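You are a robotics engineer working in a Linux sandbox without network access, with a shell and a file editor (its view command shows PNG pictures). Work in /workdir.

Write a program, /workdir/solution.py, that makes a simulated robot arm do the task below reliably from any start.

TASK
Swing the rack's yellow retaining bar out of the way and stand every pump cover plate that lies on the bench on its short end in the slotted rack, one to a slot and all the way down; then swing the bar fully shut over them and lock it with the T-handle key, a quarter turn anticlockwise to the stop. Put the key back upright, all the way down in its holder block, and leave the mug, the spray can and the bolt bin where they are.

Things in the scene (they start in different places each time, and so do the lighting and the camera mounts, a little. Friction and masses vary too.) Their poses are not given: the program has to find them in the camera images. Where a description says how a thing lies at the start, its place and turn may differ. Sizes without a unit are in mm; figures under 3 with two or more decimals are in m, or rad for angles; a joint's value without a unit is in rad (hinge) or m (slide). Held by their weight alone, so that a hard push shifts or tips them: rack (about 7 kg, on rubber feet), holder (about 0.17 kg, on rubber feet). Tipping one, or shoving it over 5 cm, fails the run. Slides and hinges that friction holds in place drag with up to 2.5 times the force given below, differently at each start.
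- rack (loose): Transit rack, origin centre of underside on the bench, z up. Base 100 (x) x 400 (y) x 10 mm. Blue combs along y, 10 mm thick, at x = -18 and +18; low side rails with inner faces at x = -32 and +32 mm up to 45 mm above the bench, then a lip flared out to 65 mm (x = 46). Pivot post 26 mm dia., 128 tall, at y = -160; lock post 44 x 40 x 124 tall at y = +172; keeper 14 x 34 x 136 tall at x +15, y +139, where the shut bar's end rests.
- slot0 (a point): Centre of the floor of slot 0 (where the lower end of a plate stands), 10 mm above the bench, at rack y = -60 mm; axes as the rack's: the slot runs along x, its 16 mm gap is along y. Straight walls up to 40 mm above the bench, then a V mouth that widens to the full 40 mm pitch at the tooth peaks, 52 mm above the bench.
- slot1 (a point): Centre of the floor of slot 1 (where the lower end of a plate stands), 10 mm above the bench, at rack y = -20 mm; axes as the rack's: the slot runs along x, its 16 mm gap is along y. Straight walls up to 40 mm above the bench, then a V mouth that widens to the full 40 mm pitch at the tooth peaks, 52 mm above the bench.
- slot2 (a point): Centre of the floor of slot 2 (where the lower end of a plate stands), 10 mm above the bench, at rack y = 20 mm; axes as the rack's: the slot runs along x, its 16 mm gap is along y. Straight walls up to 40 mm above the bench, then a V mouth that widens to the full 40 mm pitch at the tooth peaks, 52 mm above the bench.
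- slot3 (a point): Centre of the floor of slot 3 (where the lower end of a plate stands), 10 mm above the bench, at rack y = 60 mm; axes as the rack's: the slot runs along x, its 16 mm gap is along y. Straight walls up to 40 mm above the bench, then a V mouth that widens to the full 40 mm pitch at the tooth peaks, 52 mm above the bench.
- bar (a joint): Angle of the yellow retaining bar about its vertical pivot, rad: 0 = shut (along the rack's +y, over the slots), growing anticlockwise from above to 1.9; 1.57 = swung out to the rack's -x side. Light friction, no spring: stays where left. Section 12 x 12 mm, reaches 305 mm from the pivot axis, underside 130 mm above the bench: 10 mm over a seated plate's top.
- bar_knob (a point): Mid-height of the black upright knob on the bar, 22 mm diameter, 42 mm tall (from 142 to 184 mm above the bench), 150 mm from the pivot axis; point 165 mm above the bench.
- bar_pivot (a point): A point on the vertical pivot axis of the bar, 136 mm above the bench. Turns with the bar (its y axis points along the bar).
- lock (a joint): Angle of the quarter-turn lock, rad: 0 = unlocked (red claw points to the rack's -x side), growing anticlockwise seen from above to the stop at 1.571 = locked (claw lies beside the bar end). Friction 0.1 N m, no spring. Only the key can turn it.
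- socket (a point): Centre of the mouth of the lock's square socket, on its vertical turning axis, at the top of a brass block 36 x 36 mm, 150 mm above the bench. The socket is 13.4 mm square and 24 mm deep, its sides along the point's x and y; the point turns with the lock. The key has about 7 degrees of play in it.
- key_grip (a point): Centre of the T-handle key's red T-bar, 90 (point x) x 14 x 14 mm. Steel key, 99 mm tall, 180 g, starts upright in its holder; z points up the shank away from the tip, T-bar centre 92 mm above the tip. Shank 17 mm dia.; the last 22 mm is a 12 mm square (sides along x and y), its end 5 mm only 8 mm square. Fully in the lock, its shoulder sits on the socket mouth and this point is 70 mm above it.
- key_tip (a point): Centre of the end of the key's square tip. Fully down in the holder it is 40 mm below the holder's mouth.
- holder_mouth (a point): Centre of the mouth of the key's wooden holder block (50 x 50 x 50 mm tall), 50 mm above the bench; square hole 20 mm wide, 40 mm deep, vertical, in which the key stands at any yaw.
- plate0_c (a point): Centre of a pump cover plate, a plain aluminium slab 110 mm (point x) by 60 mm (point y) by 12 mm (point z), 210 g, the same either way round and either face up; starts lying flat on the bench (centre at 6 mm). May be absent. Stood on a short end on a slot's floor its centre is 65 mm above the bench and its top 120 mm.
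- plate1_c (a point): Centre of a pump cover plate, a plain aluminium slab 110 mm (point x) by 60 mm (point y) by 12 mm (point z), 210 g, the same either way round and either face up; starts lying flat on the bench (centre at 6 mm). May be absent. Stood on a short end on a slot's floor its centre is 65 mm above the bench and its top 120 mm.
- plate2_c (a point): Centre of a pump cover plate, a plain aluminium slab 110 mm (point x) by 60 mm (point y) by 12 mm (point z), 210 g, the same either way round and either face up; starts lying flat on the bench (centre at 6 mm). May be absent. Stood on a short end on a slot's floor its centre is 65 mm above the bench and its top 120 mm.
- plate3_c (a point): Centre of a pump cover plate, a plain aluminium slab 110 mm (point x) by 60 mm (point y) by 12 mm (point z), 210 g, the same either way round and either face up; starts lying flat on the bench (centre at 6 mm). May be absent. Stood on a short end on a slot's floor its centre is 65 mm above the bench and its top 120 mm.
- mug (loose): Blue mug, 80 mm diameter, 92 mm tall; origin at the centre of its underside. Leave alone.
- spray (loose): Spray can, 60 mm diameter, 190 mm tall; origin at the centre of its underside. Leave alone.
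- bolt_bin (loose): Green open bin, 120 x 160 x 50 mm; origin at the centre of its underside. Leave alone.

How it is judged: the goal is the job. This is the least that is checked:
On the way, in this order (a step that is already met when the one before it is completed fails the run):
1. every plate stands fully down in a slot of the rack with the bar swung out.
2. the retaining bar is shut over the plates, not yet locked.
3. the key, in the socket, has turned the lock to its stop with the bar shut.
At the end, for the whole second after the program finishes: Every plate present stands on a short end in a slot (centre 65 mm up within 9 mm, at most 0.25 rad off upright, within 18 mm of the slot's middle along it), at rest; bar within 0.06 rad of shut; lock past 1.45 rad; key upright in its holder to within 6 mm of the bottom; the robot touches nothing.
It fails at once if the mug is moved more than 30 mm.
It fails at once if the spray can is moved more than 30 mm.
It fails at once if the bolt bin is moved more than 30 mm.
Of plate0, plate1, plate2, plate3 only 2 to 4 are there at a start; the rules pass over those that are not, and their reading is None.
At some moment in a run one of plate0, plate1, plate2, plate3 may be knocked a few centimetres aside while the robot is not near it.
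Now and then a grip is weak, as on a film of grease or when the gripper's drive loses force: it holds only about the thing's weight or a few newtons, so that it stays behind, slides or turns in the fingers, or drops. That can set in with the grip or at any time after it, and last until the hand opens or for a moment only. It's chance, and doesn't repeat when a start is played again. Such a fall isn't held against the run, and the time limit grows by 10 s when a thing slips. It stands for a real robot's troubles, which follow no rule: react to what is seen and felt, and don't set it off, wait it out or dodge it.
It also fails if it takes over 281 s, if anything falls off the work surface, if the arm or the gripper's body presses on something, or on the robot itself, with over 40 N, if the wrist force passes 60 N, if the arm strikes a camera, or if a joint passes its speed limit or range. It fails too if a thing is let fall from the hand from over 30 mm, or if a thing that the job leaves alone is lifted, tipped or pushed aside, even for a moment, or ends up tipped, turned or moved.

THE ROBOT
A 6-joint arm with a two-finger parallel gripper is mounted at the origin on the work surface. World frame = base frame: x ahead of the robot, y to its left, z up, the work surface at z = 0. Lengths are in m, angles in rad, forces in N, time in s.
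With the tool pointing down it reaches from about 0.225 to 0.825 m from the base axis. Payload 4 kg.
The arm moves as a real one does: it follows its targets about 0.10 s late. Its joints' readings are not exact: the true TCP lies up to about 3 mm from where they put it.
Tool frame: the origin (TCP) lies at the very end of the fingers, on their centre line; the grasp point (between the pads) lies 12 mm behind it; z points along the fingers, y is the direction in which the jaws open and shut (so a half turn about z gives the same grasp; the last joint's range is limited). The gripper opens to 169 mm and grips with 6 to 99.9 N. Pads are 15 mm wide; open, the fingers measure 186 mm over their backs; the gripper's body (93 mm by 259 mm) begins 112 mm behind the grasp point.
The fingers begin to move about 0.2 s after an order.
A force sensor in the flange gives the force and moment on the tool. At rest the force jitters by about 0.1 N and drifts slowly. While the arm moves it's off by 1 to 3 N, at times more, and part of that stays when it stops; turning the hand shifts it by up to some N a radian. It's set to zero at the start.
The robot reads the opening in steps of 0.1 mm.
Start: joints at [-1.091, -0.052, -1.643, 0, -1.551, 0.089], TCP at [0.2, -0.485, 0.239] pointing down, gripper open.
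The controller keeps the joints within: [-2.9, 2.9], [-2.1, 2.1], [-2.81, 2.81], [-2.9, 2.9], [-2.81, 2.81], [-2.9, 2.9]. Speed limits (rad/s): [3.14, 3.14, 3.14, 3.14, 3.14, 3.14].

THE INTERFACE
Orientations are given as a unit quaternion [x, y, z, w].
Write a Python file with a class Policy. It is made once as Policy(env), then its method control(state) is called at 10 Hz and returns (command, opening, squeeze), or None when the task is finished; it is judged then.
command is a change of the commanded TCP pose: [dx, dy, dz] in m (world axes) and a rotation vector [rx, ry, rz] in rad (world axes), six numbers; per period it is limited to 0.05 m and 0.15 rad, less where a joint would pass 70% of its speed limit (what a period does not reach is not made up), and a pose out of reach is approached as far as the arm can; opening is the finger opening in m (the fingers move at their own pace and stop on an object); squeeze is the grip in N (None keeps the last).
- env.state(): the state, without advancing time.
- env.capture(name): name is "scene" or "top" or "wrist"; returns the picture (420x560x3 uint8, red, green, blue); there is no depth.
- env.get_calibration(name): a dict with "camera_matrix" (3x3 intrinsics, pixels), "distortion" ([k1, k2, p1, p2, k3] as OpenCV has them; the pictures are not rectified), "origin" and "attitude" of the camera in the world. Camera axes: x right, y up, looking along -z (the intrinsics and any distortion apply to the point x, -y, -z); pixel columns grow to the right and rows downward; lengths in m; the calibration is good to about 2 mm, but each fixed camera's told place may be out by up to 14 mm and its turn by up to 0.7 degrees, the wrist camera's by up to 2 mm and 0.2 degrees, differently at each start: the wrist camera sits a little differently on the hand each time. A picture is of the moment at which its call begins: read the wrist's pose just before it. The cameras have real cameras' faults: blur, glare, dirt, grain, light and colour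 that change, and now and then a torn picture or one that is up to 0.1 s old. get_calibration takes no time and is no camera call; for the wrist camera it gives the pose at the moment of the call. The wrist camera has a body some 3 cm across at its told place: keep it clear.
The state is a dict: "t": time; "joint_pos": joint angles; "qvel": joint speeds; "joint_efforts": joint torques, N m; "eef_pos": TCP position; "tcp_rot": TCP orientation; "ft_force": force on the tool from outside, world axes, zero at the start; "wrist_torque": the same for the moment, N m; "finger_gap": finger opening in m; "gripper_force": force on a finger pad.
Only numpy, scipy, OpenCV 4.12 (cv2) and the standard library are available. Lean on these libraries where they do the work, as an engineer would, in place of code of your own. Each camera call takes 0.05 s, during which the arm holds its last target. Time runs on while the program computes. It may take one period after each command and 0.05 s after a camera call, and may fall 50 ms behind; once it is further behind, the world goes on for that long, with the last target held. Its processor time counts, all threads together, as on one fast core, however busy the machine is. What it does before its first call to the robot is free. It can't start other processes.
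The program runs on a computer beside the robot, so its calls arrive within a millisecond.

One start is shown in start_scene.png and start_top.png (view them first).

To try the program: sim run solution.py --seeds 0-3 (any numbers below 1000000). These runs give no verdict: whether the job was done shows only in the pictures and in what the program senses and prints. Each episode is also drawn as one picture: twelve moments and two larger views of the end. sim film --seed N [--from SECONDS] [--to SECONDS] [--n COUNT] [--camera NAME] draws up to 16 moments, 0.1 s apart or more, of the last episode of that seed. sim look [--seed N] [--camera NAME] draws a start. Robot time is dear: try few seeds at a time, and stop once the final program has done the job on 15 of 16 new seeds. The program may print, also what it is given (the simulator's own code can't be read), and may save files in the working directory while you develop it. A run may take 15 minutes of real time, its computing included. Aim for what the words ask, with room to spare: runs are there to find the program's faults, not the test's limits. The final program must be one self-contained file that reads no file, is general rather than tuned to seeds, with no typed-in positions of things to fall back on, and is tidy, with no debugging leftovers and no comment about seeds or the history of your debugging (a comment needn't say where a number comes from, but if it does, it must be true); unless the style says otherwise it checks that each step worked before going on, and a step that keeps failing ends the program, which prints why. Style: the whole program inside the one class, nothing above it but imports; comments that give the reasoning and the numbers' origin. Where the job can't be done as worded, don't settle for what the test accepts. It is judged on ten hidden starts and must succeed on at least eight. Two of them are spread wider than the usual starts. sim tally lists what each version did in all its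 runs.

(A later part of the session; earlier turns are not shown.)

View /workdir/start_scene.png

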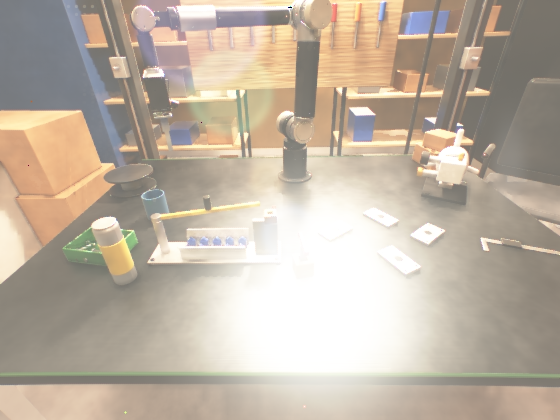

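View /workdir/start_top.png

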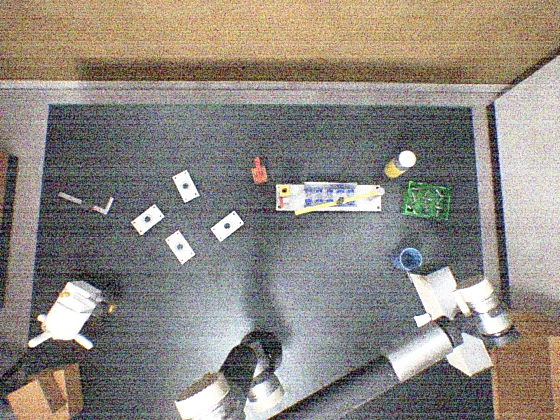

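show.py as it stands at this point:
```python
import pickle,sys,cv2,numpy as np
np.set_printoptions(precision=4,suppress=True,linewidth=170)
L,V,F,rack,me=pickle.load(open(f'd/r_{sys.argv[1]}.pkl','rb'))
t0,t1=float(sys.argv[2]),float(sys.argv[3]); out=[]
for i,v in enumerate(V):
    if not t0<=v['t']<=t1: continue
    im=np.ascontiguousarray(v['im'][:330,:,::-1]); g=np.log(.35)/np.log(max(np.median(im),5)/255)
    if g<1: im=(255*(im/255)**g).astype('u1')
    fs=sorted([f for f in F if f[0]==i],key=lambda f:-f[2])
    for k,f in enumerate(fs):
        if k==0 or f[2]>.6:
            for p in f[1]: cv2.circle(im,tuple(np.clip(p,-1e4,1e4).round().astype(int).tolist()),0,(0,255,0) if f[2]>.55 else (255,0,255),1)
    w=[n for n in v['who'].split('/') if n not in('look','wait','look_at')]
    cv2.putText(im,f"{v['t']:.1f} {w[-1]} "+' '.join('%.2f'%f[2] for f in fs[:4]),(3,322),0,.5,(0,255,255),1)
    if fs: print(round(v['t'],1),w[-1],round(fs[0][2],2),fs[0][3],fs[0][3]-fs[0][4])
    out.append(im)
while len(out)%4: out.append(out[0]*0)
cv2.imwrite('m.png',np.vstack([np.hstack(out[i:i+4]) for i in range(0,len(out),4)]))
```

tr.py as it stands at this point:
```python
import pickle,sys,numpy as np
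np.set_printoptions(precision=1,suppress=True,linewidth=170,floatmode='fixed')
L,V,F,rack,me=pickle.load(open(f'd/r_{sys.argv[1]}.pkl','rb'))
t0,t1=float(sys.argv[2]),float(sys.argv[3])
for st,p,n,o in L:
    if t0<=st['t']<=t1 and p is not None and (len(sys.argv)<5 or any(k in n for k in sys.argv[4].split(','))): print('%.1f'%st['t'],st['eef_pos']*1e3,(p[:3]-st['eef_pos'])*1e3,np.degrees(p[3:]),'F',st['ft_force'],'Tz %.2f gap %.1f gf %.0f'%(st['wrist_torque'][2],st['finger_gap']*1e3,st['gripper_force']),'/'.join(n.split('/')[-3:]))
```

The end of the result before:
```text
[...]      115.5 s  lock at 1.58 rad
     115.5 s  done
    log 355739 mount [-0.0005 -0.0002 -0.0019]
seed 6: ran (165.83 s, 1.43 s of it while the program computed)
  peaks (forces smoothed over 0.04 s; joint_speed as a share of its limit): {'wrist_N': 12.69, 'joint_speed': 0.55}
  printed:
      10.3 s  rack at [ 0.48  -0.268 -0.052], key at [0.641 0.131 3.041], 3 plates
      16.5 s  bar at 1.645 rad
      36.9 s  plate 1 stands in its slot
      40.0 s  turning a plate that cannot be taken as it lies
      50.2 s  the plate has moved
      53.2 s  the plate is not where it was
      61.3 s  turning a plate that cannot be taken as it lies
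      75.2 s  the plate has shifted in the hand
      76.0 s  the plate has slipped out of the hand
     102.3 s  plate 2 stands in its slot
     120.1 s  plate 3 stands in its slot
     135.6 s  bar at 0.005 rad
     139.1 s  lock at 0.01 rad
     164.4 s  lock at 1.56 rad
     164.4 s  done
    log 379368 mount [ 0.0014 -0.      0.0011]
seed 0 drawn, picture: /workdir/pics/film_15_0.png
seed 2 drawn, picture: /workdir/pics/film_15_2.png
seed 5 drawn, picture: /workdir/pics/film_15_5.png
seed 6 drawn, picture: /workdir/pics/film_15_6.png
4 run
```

```bash
cd /workdir; python3 show.py 369032 18 114; cp m.png m2.png;  python3 show.py 379368 18 120; python3 tr.py 379368 73 78; python3 tr.py 360074 58 61.5; python3 tr.py 369032 57.5 70 | awk 'NR%3==0'
```

View /workdir/m2.png

View /workdir/m.png

```text
19.6 find_plate_again 0.85 [0.493 0.466 1.521] [ 0.0017 -0.0001  0.0549]
23.5 check_held_plate 0.6 [0.0236 0.0261 0.6424 0.0004] [-0.0031 -0.0085 -0.0208  0.0004]
26.8 check_held_plate 0.75 [0.0226 0.0345 0.5782 0.0014] [ 0.0003  0.0057 -0.085   0.0014]
34.7 is_seated 0.58 [ 0.0017 -0.0001 -0.0007 -0.004   0.0004] [ 0.0017 -0.0001 -0.0007 -0.004   0.0004]
37.0 find_plate_again 0.85 [0.3763 0.3243 1.5109] [0.0013 0.0007 0.0448]
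41.0 check_held_plate 0.76 [0.0226 0.0274 0.6529 0.0006] [ 0.0014 -0.0007 -0.0103  0.0006]
43.6 check_held_plate 0.69 [0.0226 0.0288 0.6668 0.0007] [ 0.0014 -0.0076  0.1236  0.0007]
51.2 is_seated 0.66 [ 0.0005  0.0003 -0.0006 -0.0023  0.006 ] [ 0.0005  0.0003 -0.0006 -0.0023  0.006 ]
53.5 find_plate_again 0.65 [0.5158 0.2959 0.8651] [-0.0017  0.0011  0.0273]
57.5 check_held_plate 0.59 [0.0221 0.0227 0.6302 0.0005] [ 0.0058 -0.0163  0.207   0.0005]
60.0 check_held_plate 0.53 [0.0224 0.0227 0.6341 0.0004] [ 0.0015 -0.0056 -0.0291  0.0004]
72.1 survey 0.68 [ 0.4078 -0.0744  1.2967] [ 0.0019 -0.0017  0.0401]
73.6 survey 0.85 [ 0.4088 -0.0727  1.3165] [-0.0013 -0.0016  0.0599]
75.2 survey 0.88 [ 0.4089 -0.07    1.3166] [ 0.0005 -0.0035  0.0599]
77.7 find_plate_again 0.77 [0.4524 0.1136 1.4472] [ 0.0009 -0.0013 -0.0188]
81.6 check_held_plate 0.91 [0.0217 0.0265 0.6458 0.0016] [ 0.0003 -0.001  -0.0174  0.0016]
86.0 check_held_plate 0.82 [0.0221 0.0273 0.6503 0.0015] [-0.0036 -0.0057 -0.0129  0.0015]
93.7 is_seated 0.66 [ 0.002   0.0003  0.0005 -0.0041 -0.0147] [ 0.002   0.0003  0.0005 -0.0041 -0.0147]
97.7 find_plate_again 0.68 [ 0.4056 -0.0721  1.3208] [ 0.0007 -0.0021  0.0641]
101.6 check_held_plate 0.82 [0.0221 0.0266 0.6481 0.0015] [ 0.0007 -0.0013 -0.0151  0.0015]
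105.6 check_held_plate 0.78 [0.0221 0.0277 0.6494 0.0013] [-0.0037 -0.0058 -0.0138  0.0013]
113.3 is_seated 0.66 [ 0.002   0.     -0.0004 -0.0154 -0.0091] [ 0.002   0.     -0.0004 -0.0154 -0.0091]
20.4 find_plate_again 0.99 [0.613  0.336  2.0114] [-0.0009 -0.0011 -0.0829]
24.2 check_held_plate 0.93 [0.0213 0.0276 0.654  0.001 ] [-0.0002  0.0001 -0.0093  0.001 ]
29.1 check_held_plate 0.82 [0.0218 0.0265 0.6516 0.0012] [-0.004  -0.0066 -0.0116  0.0012]
36.9 is_seated 0.97 [ 0.0018  0.0007  0.0009 -0.0127 -0.0094] [ 0.0018  0.0007  0.0009 -0.0127 -0.0094]
40.0 find_plate_again 0.98 [0.5475 0.4593 0.1107] [ 0.0005 -0.0015 -0.0987]
50.2 find_plate_again 0.86 [0.4984 0.3834 2.8901] [ 0.0004  0.0014 -0.042 ]
52.2 find_plate_again 0.74 [0.4985 0.3833 2.889 ] [ 0.0017 -0.0008 -0.0432]
53.2 find_plate_again 0.99 [0.4994 0.3834 2.8886] [ 0.0027 -0.0007 -0.0435]
55.1 survey 0.93 [0.4995 0.3836 2.8879] [ 0.0012 -0.0022 -0.0442]
56.6 survey 0.95 [0.4998 0.3826 2.8897] [ 0.0031  0.0012 -0.0425]
58.2 survey 0.5 [ 0.5396 -0.5731  2.6844] [-0.     -0.0011 -0.0383]
61.3 find_plate_again 1.0 [0.4984 0.3823 2.8901] [ 0.0026 -0.0003 -0.042 ]
71.2 find_plate_again 0.96 [0.5549 0.4513 2.2698] [ 0.0031  0.0021 -0.034 ]
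75.2 check_held_plate 0.57 [0.0088 0.0414 0.323  0.0007] [-0.0016  0.0081  0.0198  0.0007]
80.1 survey 0.99 [0.5644 0.4413 2.2518] [ 0.0033 -0.001  -0.0521]
81.7 survey 0.84 [0.4525 0.3992 2.2923] [-0.0005  0.0022 -0.0115]
83.2 survey 0.49 [ 0.5398 -0.5733  2.6865] [ 0.0002 -0.0012 -0.0362]
86.3 find_plate_again 0.96 [0.5636 0.441  2.2509] [-0.0008 -0.0003 -0.0529]
90.3 check_held_plate 0.85 [0.0216 0.0273 0.6478 0.0003] [ 0.0001 -0.0002 -0.0154  0.0003]
94.6 check_held_plate 0.78 [0.022  0.0273 0.6644 0.0005] [-0.0026  0.0025 -0.1188  0.0005]
102.3 is_seated 0.97 [ 0.0003  0.0001  0.0007 -0.0036 -0.0198] [ 0.0003  0.0001  0.0007 -0.0036 -0.0198]
105.0 find_plate_again 0.94 [0.4514 0.3996 2.2906] [-0.0004 -0.0008 -0.0133]
109.0 check_held_plate 0.82 [0.0222 0.0271 0.6475 0.0002] [ 0.0007 -0.0005 -0.0158  0.0002]
112.6 check_held_plate 0.77 [0.0225 0.0269 0.6652 0.0004] [ 0.001  -0.0007  0.002   0.0004]
73.1 [578.0 424.6  10.5] [-0.6 -0.2 -3.5] [130.1  52.0] F [-2.3 -4.1 -0.9] Tz -0.01 gap 80.0 gf 0 handle_a_plate/pick_tilted/touch_down
73.2 [578.0 424.6   9.5] [-0.6 -0.1 -3.3] [130.1  52.0] F [-2.3 -4.0 -0.8] Tz 0.01 gap 80.0 gf 0 handle_a_plate/pick_tilted/touch_down
73.3 [577.9 424.5   8.1] [-0.5  0.0 -2.7] [130.1  52.0] F [-2.7 -3.9 -0.9] Tz 0.02 gap 80.0 gf 0 handle_a_plate/pick_tilted/touch_down
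73.4 [577.6 424.4   6.7] [-0.2  0.1 -2.1] [130.1  52.0] F [-2.8 -3.8 -0.8] Tz 0.00 gap 80.0 gf 0 handle_a_plate/pick_tilted/touch_down
73.5 [577.6 424.4   6.3] [-0.2  0.1 -2.5] [130.1  52.0] F [-3.1 -4.1  2.7] Tz 0.10 gap 80.0 gf 2 handle_a_plate/pick_tilted/touch_down
73.6 [577.7 424.4   6.1] [-0.3  0.1  0.9] [130.1  52.0] F [-3.5 -4.7  6.3] Tz 0.27 gap 80.0 gf 4 handle_a_plate/pick_tilted/touch_down
73.7 [577.7 424.4   6.1] [-0.3  0.0  0.9] [130.1  52.0] F [-3.8 -5.1  6.5] Tz 0.37 gap 80.0 gf 4 grip/wait_for_fingers/wait
73.8 [577.6 424.4   6.2] [-0.2  0.1  0.9] [130.1  52.0] F [-3.1 -4.4  5.7] Tz 0.19 gap 80.0 gf 3 grip/wait_for_fingers/wait
73.9 [577.6 424.4   6.2] [-0.2  0.1  0.9] [130.1  52.0] F [-3.0 -4.3  5.8] Tz 0.19 gap 80.0 gf 3 grip/wait_for_fingers/wait
74.0 [577.8 424.7   6.3] [-0.4 -0.3  0.8] [130.1  52.0] F [-1.3 -2.7  3.7] Tz -0.37 gap 64.4 gf 2 grip/wait_for_fingers/wait
74.1 [577.7 424.8   6.3] [-0.3 -0.3  0.8] [130.1  52.0] F [-1.2 -2.9  3.0] Tz -0.34 gap 59.1 gf 80 grip/wait_for_fingers/wait
74.2 [577.7 424.8   6.3] [-0.3 -0.3  2.7] [130.1  52.0] F [-0.8 -2.6  3.8] Tz -0.46 gap 59.1 gf 80 stand_in_slot/move/follow
74.3 [577.5 424.3   6.3] [-0.1  0.2  6.4] [130.1  52.0] F [-3.0 -3.7  2.0] Tz -0.00 gap 59.7 gf 31 stand_in_slot/move/follow
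74.4 [577.5 424.0   7.0] [-0.1  0.5 11.3] [130.1  52.0] F [-2.7 -3.4 -3.3] Tz -0.01 gap 59.7 gf 30 stand_in_slot/move/follow
74.5 [577.3 423.4  10.9] [ 0.1  1.0 14.9] [130.1  52.0] F [-2.6 -3.6 -3.3] Tz 0.01 gap 59.6 gf 30 stand_in_slot/move/follow
74.6 [576.9 423.2  17.2] [ 0.5  1.3 14.3] [130.1  52.0] F [-2.4 -3.3 -3.8] Tz -0.02 gap 59.4 gf 30 stand_in_slot/move/follow
74.7 [576.3 423.1  24.3] [ 1.1  1.4 10.9] [130.1  52.0] F [-2.4 -4.7 -2.9] Tz 0.00 gap 59.3 gf 30 stand_in_slot/move/follow
74.8 [576.2 423.5  30.2] [1.2 0.9 6.9] [130.1  52.0] F [-3.1 -3.7 -3.2] Tz 0.01 gap 59.1 gf 30 stand_in_slot/move/follow
74.9 [576.7 423.8  34.4] [0.8 0.7 2.7] [130.1  52.0] F [-2.6 -3.9 -3.3] Tz 0.02 gap 59.0 gf 30 look/look/wait
75.0 [576.9 424.1  36.4] [0.5 0.4 0.7] [130.1  52.0] F [-2.7 -4.0 -2.9] Tz 0.02 gap 59.0 gf 30 look/look/wait
75.1 [577.0 424.1  36.6] [0.4 0.3 0.4] [130.1  52.0] F [-2.8 -4.3 -3.5] Tz 0.04 gap 59.0 gf 30 look/look/wait
75.2 [577.1 424.2  36.8] [0.3 0.2 7.7] [130.1  52.0] F [-2.6 -4.5 -3.3] Tz 0.04 gap 59.0 gf 30 stand_in_slot/travel/follow
75.5 [577.0 424.3  38.3] [ 0.4  0.2 21.0] [130.1  52.0] F [-3.1 -4.4 -4.9] Tz -0.01 gap 58.9 gf 30 stand_in_slot/travel/follow
75.6 [576.7 424.2  46.4] [ 0.7  0.2 35.1] [130.1  52.0] F [-3.3 -4.2 -4.9] Tz 0.03 gap 58.5 gf 30 stand_in_slot/travel/follow
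75.7 [576.8 424.6  63.2] [ 0.6 -0.1 18.4] [130.1  52.0] F [-2.5 -3.7 -3.0] Tz 0.03 gap 34.7 gf 0 look/look/wait
75.8 [578.2 425.5  81.5] [-0.8 -1.0  0.1] [130.1  52.0] F [-2.3 -4.2  1.5] Tz -0.05 gap 4.6 gf 0 look/look/wait
75.9 [578.3 425.4  84.0] [-0.9 -0.9 -2.5] [130.1  52.0] F [-2.5 -4.0 -2.4] Tz 0.00 gap 0.6 gf 0 look/look/wait
76.0 [578.3 425.4  84.0] [-0.9 -0.9 -2.5] [130.1  52.0] F [-2.6 -3.8 -2.4] Tz 0.01 gap 0.5 gf 0 release/wait_for_fingers/wait
76.2 [578.5 425.0  83.9] [-1.1 -0.6 -2.4] [130.1  52.0] F [-2.3 -3.8 -1.5] Tz -0.01 gap 0.5 gf 0 release/wait_for_fingers/wait
76.3 [578.2 424.8  83.5] [-0.8 -0.3 -1.9] [130.1  52.0] F [-2.5 -4.0 -1.4] Tz 0.02 gap 0.5 gf 0 release/wait_for_fingers/wait
76.4 [577.9 424.5  82.7] [-0.5 -0.1 -1.2] [130.1  52.0] F [-2.6 -3.8 -1.4] Tz 0.00 gap 16.1 gf 0 release/wait_for_fingers/wait
76.5 [577.7 424.4  82.2] [-0.3  0.0 -0.6] [130.1  52.0] F [-2.5 -4.1 -1.4] Tz -0.01 gap 40.2 gf 0 release/wait_for_fingers/wait
76.6 [577.5 424.4  81.8] [-0.1  0.1 -0.3] [130.1  52.0] F [-2.7 -4.0 -1.4] Tz 0.01 gap 65.4 gf 0 release/wait_for_fingers/wait
76.7 [577.5 424.3  81.7] [-0.1  0.2 -0.1] [130.1  52.0] F [-2.6 -3.9 -1.1] Tz 0.02 gap 78.2 gf 0 release/wait_for_fingers/wait
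76.8 [577.5 424.3  81.5] [-0.0  0.2  0.0] [130.1  52.0] F [-2.6 -4.0 -1.3] Tz 0.01 gap 79.8 gf 0 release/wait_for_fingers/wait
76.9 [577.4 424.3  81.5] [ 2.5 -2.8  3.1] [130.1  52.0] F [-2.7 -4.0 -1.2] Tz 0.00 gap 80.0 gf 0 lay_down/move/follow
77.0 [577.0 423.4  81.6] [ 8.0 -8.0  9.2] [130.1  52.0] F [-3.1 -3.7 -1.3] Tz 0.02 gap 80.0 gf 0 lay_down/move/follow
77.1 [579.1 419.8  84.2] [ 11.0 -10.4  12.7] [130.1  52.0] F [-3.6 -3.4 -2.3] Tz 0.02 gap 80.0 gf 0 lay_down/move/follow
77.2 [584.6 414.2  90.6] [ 10.5 -10.8  12.5] [130.1  52.0] F [-2.4 -4.4 -1.3] Tz 0.01 gap 80.0 gf 0 lay_down/move/follow
77.3 [590.5 408.1  97.4] [ 7.2 -7.7  8.8] [130.1  52.0] F [-3.0 -3.9 -0.8] Tz 0.01 gap 80.0 gf 0 lay_down/move/follow
77.4 [595.9 402.1 103.1] [ 0.1 -2.8  7.7] [128.3  51.4] F [-2.7 -3.8 -0.7] Tz 0.01 gap 80.0 gf 0 survey/travel/follow
77.5 [598.3 397.7 105.6] [-5.8 -0.6 14.6] [124.7  50.3] F [-2.2 -4.0 -2.4] Tz 0.02 gap 80.0 gf 0 survey/travel/follow
77.6 [596.2 396.7 110.1] [-8.9 -2.9 24.1] [119.4  48.7] F [-1.8 -4.2 -3.4] Tz -0.06 gap 80.0 gf 0 survey/travel/follow
77.7 [592.6 394.6 119.9] [-12.2  -5.1  33.0] [112.4  46.5] F [-1.0 -3.3 -3.8] Tz -0.06 gap 95.6 gf 0 survey/travel/follow
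77.8 [587.4 391.7 135.3] [-14.1  -6.7  36.3] [105.3  44.3] F [-0.7 -3.0 -2.2] Tz -0.07 gap 119.8 gf 0 survey/travel/follow
77.9 [581.1 387.5 154.8] [-14.5  -6.7  35.1] [98.4 42.1] F [-2.9 -4.4 -0.6] Tz -0.03 gap 145.0 gf 0 survey/travel/follow
58.0 [677.2 156.7   7.3] [ 0.3  0.3 -1.1] [-46.1  52.0] F [-0.9  1.0  1.1] Tz -0.02 gap 80.0 gf 0 handle_a_plate/pick_tilted/touch_down
58.1 [677.3 156.8   6.6] [ 0.2  0.2 -1.2] [-46.1  52.0] F [-0.8  1.1  1.3] Tz -0.05 gap 80.0 gf 0 handle_a_plate/pick_tilted/touch_down
58.2 [677.4 156.8   6.3] [0.1 0.2 1.5] [-46.1  52.0] F [-2.4  0.4  3.9] Tz -0.34 gap 80.0 gf 2 handle_a_plate/pick_tilted/touch_down
58.4 [677.4 156.8   6.2] [0.1 0.2 1.6] [-46.1  52.0] F [-3.7  0.1  4.8] Tz -0.52 gap 80.0 gf 2 grip/wait_for_fingers/wait
58.5 [677.5 156.8   6.4] [-0.0  0.2  1.5] [-46.1  52.0] F [-3.3  0.1  4.1] Tz -0.46 gap 80.0 gf 2 grip/wait_for_fingers/wait
58.5 [677.5 156.8   6.4] [-0.0  0.2  1.4] [-46.1  52.0] F [-3.0  0.2  3.6] Tz -0.41 gap 80.0 gf 1 grip/wait_for_fingers/wait
58.6 [677.6 157.7   6.6] [-0.1 -0.7  1.2] [-46.1  52.0] F [-0.6  1.0  1.0] Tz 0.02 gap 64.4 gf 0 grip/wait_for_fingers/wait
58.8 [677.3 158.0   6.6] [ 0.2 -1.1  1.2] [-46.1  52.0] F [-0.3  0.7 -0.0] Tz 0.03 gap 59.1 gf 80 grip/wait_for_fingers/wait
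58.9 [677.3 158.0   6.8] [ 0.3 -1.0  2.9] [-46.1  52.0] F [-0.7  0.9 -0.5] Tz -0.10 gap 59.3 gf 47 stand_in_slot/move/follow
59.0 [677.3 158.1   7.3] [ 0.2 -1.1  6.1] [-46.1  52.0] F [-0.7  1.1 -1.1] Tz -0.07 gap 59.7 gf 26 stand_in_slot/move/follow
59.0 [677.5 158.0   9.4] [-0.0 -1.0  9.6] [-46.1  52.0] F [-0.1  0.9 -1.6] Tz 0.00 gap 59.7 gf 26 stand_in_slot/move/follow
59.1 [677.4 157.3  13.6] [ 0.1 -0.3 12.9] [-46.1  52.0] F [-0.6  1.3 -1.9] Tz -0.01 gap 59.6 gf 26 stand_in_slot/move/follow
59.2 [677.5 156.7  19.8] [ 0.0  0.3 12.4] [-46.1  52.0] F [-0.1  0.9 -1.2] Tz -0.02 gap 59.6 gf 26 stand_in_slot/move/follow
59.4 [677.7 156.8  27.1] [-0.2  0.2  8.8] [-46.1  52.0] F [-0.3  0.5 -0.9] Tz -0.01 gap 59.4 gf 26 stand_in_slot/move/follow
59.5 [677.8 157.0  32.7] [-0.3 -0.0  5.1] [-46.1  52.0] F [-0.1  0.8 -0.9] Tz -0.01 gap 59.2 gf 26 stand_in_slot/move/follow
59.5 [677.7 157.1  36.2] [-0.2 -0.1  1.7] [-46.1  52.0] F [-0.4  0.6 -0.9] Tz -0.02 gap 59.1 gf 26 look/look/wait
59.6 [677.6 157.1  37.6] [-0.1 -0.1  0.2] [-46.1  52.0] F [-0.3  0.5 -0.9] Tz -0.01 gap 59.1 gf 26 look/look/wait
59.8 [677.5 157.1  37.7] [-0.0 -0.1  0.1] [-46.1  52.0] F [-0.3  0.7 -1.2] Tz -0.00 gap 59.1 gf 26 look/look/wait
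59.9 [677.5 157.1  37.7] [-0.0 -0.1  7.5] [-46.1  52.0] F [-0.2  0.6 -1.2] Tz 0.01 gap 59.1 gf 26 stand_in_slot/travel/follow
60.2 [677.1 156.7  39.0] [ 0.5  0.2 20.8] [-46.1  52.0] F [-0.7  0.7 -2.3] Tz -0.04 gap 59.1 gf 26 stand_in_slot/travel/follow
60.3 [676.8 156.5  47.2] [ 0.7  0.5 34.7] [-46.1  52.0] F [-0.6  0.1 -3.2] Tz -0.04 gap 58.7 gf 26 stand_in_slot/travel/follow
60.4 [677.4 156.8  63.9] [ 0.1  0.2 18.0] [-46.1  52.0] F [-0.9  0.7 -0.7] Tz -0.02 gap 27.7 gf 0 look/look/wait
60.5 [678.9 157.9  81.5] [-1.4 -0.9  0.3] [-46.1  52.0] F [0.2 1.4 4.3] Tz 0.03 gap 3.4 gf 0 look/look/wait
60.6 [678.1 158.9  83.4] [-0.6 -2.0 -1.6] [-46.1  52.0] F [-0.2  0.9  0.3] Tz -0.02 gap 0.5 gf 0 look/look/wait
60.7 [677.7 159.6  83.1] [-0.2 -2.6 -1.3] [-46.1  52.0] F [-0.3  1.0  0.4] Tz 0.01 gap 0.5 gf 0 release/wait_for_fingers/wait
60.9 [678.1 158.1  83.1] [-0.6 -1.2 -1.3] [-46.1  52.0] F [-0.5  0.8  0.5] Tz -0.03 gap 0.5 gf 0 release/wait_for_fingers/wait
61.0 [678.1 157.9  83.2] [-0.6 -0.9 -1.3] [-46.1  52.0] F [-0.6  1.0  0.3] Tz -0.02 gap 0.5 gf 0 release/wait_for_fingers/wait
61.1 [678.0 157.7  83.0] [-0.5 -0.7 -1.2] [-46.1  52.0] F [-0.6  0.7  0.3] Tz -0.02 gap 16.1 gf 0 release/wait_for_fingers/wait
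61.2 [677.9 157.4  82.7] [-0.4 -0.4 -0.9] [-46.1  52.0] F [-0.3  0.9  0.7] Tz -0.02 gap 40.2 gf 0 release/wait_for_fingers/wait
61.3 [677.7 157.2  82.4] [-0.2 -0.2 -0.5] [-46.1  52.0] F [-0.1  1.1  0.3] Tz -0.02 gap 65.4 gf 0 release/wait_for_fingers/wait
61.4 [677.6 157.1  82.1] [-0.1 -0.1 -0.2] [-46.1  52.0] F [-0.4  1.0  0.7] Tz -0.02 gap 78.2 gf 0 release/wait_for_fingers/wait
57.9 [489.0 253.8  40.7] [ -2.0 -36.4  10.5] [52.8 43.3] F [-6.6 -3.2 -5.5] Tz 0.36 gap 59.1 gf 80 stand_in_slot/travel/follow
58.2 [482.3 192.0  59.4] [ -4.5 -52.3  13.9] [57.6 30.4] F [-5.2 -4.6 -4.4] Tz 0.12 gap 59.1 gf 80 stand_in_slot/travel/follow
58.5 [473.6 108.7  82.6] [ -5.3 -50.8  13.8] [62.7 16.7] F [-6.0 -7.7 -3.6] Tz 0.04 gap 59.1 gf 80 stand_in_slot/travel/follow
58.8 [463.7  26.8 105.7] [ -5.0 -50.6  13.8] [67.8  3.0] F [-4.5 -7.1 -3.1] Tz 0.09 gap 59.1 gf 80 stand_in_slot/travel/follow
59.1 [454.0 -53.3 128.4] [ -4.9 -52.3  14.2] [ 72.9 -10.6] F [-4.6 -7.9 -2.1] Tz 0.09 gap 59.1 gf 80 stand_in_slot/travel/follow
59.4 [ 445.5 -135.7  151.6] [ -5.2 -44.9  12.3] [ 77.6 -23.1] F [-4.9 -7.8 -1.8] Tz 0.05 gap 59.1 gf 80 stand_in_slot/travel/follow
59.7 [ 439.6 -193.0  168.7] [-1.7 -8.0  0.9] [ 78.8 -26.5] F [-4.1 -8.0 -0.5] Tz 0.05 gap 59.1 gf 80 look/look/wait
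60.0 [ 437.7 -200.7  170.0] [-0.2  0.5 -0.7] [ 77.1 -25.8] F [-4.0 -7.8 -0.8] Tz 0.04 gap 59.1 gf 80 lay_down/travel/follow
60.6 [ 436.4 -197.2  167.1] [-2.6  3.3 -1.6] [ 61.8 -19.2] F [-4.9 -8.0 -1.0] Tz 0.07 gap 59.1 gf 80 lay_down/travel/follow
60.9 [ 431.9 -190.2  162.4] [-3.0  4.9 -1.9] [ 41.4 -10.5] F [-4.6 -6.9 -1.3] Tz 0.09 gap 59.1 gf 80 lay_down/travel/follow
61.2 [ 427.0 -183.4  158.4] [-3.0  6.6 -2.9] [21.0 -1.7] F [-5.7 -5.3 -1.8] Tz 0.07 gap 59.1 gf 80 lay_down/travel/follow
61.5 [ 421.9 -174.9  153.7] [-2.8  6.7 -3.2] [0.6 7.0] F [-5.7 -4.2 -2.1] Tz 0.05 gap 59.1 gf 80 lay_down/travel/follow
61.8 [ 415.4 -165.6  148.8] [-0.8  5.3 -2.8] [-18.0  15.0] F [-4.3 -1.3 -3.3] Tz 0.03 gap 59.1 gf 80 lay_down/travel/follow
62.1 [ 410.7 -158.5  144.3] [ 0.4  4.5 -2.0] [-33.1  21.5] F [-3.7 -1.4 -3.3] Tz -0.01 gap 59.1 gf 80 lay_down/travel/follow
62.4 [ 407.2 -152.8  140.7] [ 0.7  4.1 -1.4] [-45.8  27.0] F [-2.1 -0.7 -3.7] Tz -0.06 gap 59.1 gf 80 lay_down/travel/follow
62.7 [ 405.6 -147.0  138.3] [-0.8  3.8 -2.3] [-58.9  32.6] F [-0.6 -1.2 -4.1] Tz -0.04 gap 59.1 gf 80 lay_down/travel/follow
63.0 [ 400.8 -140.7  132.4] [ 0.2  4.0 -0.2] [-74.6  39.3] F [-0.6 -0.7 -4.8] Tz -0.08 gap 59.1 gf 80 lay_down/travel/follow
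63.3 [ 398.2 -133.0  128.5] [-1.8  4.4 -1.0] [-93.9  47.6] F [ 1.3 -2.2 -5.3] Tz -0.01 gap 59.1 gf 80 lay_down/travel/follow
63.6 [ 396.1 -125.6  125.0] [-2.2  1.3 -0.0] [-104.0   52.0] F [ 2.5 -2.7 -5.7] Tz 0.08 gap 59.1 gf 80 lay_down/travel/follow
63.9 [ 394.0 -124.4  123.8] [-0.1  0.2  1.2] [-104.0   52.0] F [ 2.5 -3.2 -7.5] Tz 0.04 gap 59.8 gf 6 touch_down/rest_force/wait
64.2 [ 394.0 -123.7  123.8] [-0.0 -0.5 -4.8] [-104.0   52.0] F [ 1.7 -3.7 -5.3] Tz 0.04 gap 59.6 gf 6 stand_in_slot/lay_down/touch_down
64.5 [ 394.6 -124.2  117.3] [-0.7 -0.1 -4.3] [-104.0   52.0] F [ 2.3 -3.1 -5.0] Tz 0.06 gap 59.4 gf 6 stand_in_slot/lay_down/touch_down
64.8 [ 393.8 -124.8  110.8] [ 0.1  0.5 -3.8] [-104.0   52.0] F [ 2.4 -3.1 -5.2] Tz 0.05 gap 59.4 gf 6 stand_in_slot/lay_down/touch_down
65.1 [ 393.9 -124.1  104.6] [ 0.0 -0.1 -3.6] [-104.0   52.0] F [ 2.0 -3.6 -5.5] Tz 0.05 gap 59.4 gf 6 stand_in_slot/lay_down/touch_down
65.4 [ 393.8 -124.4  104.1] [ 0.7  2.6 -0.7] [-104.0   52.0] F [ 2.1 -2.8 -1.1] Tz -0.01 gap 59.4 gf 6 lay_down/move/follow
65.7 [ 394.9 -119.5  103.3] [ 3.0 11.3 -3.4] [-104.0   52.0] F [ 1.3 -2.8  5.7] Tz -0.17 gap 59.6 gf 6 lay_down/move/follow
66.0 [ 399.4 -101.8   97.3] [ 2.6  9.7 -2.2] [-104.0   52.0] F [ 2.6 -3.4 -3.3] Tz 0.15 gap 59.6 gf 6 lay_down/move/follow
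66.3 [403.2 -86.5  91.6] [ 2.5  9.3 -4.5] [-104.0   52.0] F [ 1.7 -4.4 -3.9] Tz 0.04 gap 59.6 gf 6 lay_down/move/follow
66.6 [406.7 -72.8  83.4] [ 2.3  8.7 -6.9] [-104.0   52.0] F [ 2.2 -4.1 -4.1] Tz 0.10 gap 59.6 gf 6 lay_down/move/follow
66.9 [409.7 -59.5  71.8] [ 2.0  6.2 -8.5] [-104.0   52.0] F [ 1.9 -3.6 -4.0] Tz -0.01 gap 59.7 gf 6 lay_down/move/follow
67.2 [412.7 -49.1  57.7] [ 1.1  4.1 -9.4] [-104.0   52.0] F [ 2.7 -2.6 -3.8] Tz 0.06 gap 59.4 gf 6 lay_down/move/follow
67.5 [414.4 -42.5  42.0] [  0.7   2.8 -10.0] [-104.0   52.0] F [ 2.3 -3.3 -3.7] Tz 0.06 gap 59.2 gf 6 lay_down/move/follow
67.8 [415.4 -38.6  25.3] [ 0.3  1.2 -9.0] [-104.0   52.0] F [ 2.2 -3.7 -3.8] Tz 0.06 gap 58.9 gf 6 lay_down/move/follow
68.1 [415.6 -37.2  13.8] [ 0.2  0.3 -1.8] [-104.0   52.0] F [ 2.2 -2.7 -0.4] Tz 0.06 gap 59.0 gf 6 release/wait_for_fingers/wait
68.4 [416.3 -36.6  12.0] [-0.6 -0.3  0.0] [-104.0   52.0] F [ 2.3 -3.2 -3.1] Tz 0.08 gap 73.7 gf 0 release/wait_for_fingers/wait
68.7 [416.3 -36.6  11.9] [0.4 3.5 3.2] [-104.0   52.0] F [ 2.1 -3.4 -2.8] Tz 0.07 gap 80.0 gf 0 lay_down/move/follow
69.0 [419.1 -25.0  21.5] [ 3.4 14.9 12.1] [-104.0   52.0] F [ 1.9 -3.4 -3.3] Tz 0.06 gap 80.0 gf 0 lay_down/move/follow
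69.3 [423.2  -5.7  37.6] [ 0.2 -0.7 24.8] [-104.0   52.0] F [ 1.8 -2.9 -4.6] Tz 0.06 gap 80.0 gf 0 survey/travel/follow
69.6 [423.8  -8.0  90.7] [  2.5 -11.8  53.1] [-97.5  49.5] F [ 2.9 -3.0 -4.6] Tz 0.11 gap 119.8 gf 0 survey/travel/follow
69.9 [429.6 -31.1 170.6] [  5.0 -26.2  35.8] [-79.2  42.3] F [ 2.5 -2.1 -2.9] Tz 0.04 gap 168.5 gf 0 survey/travel/follow
```

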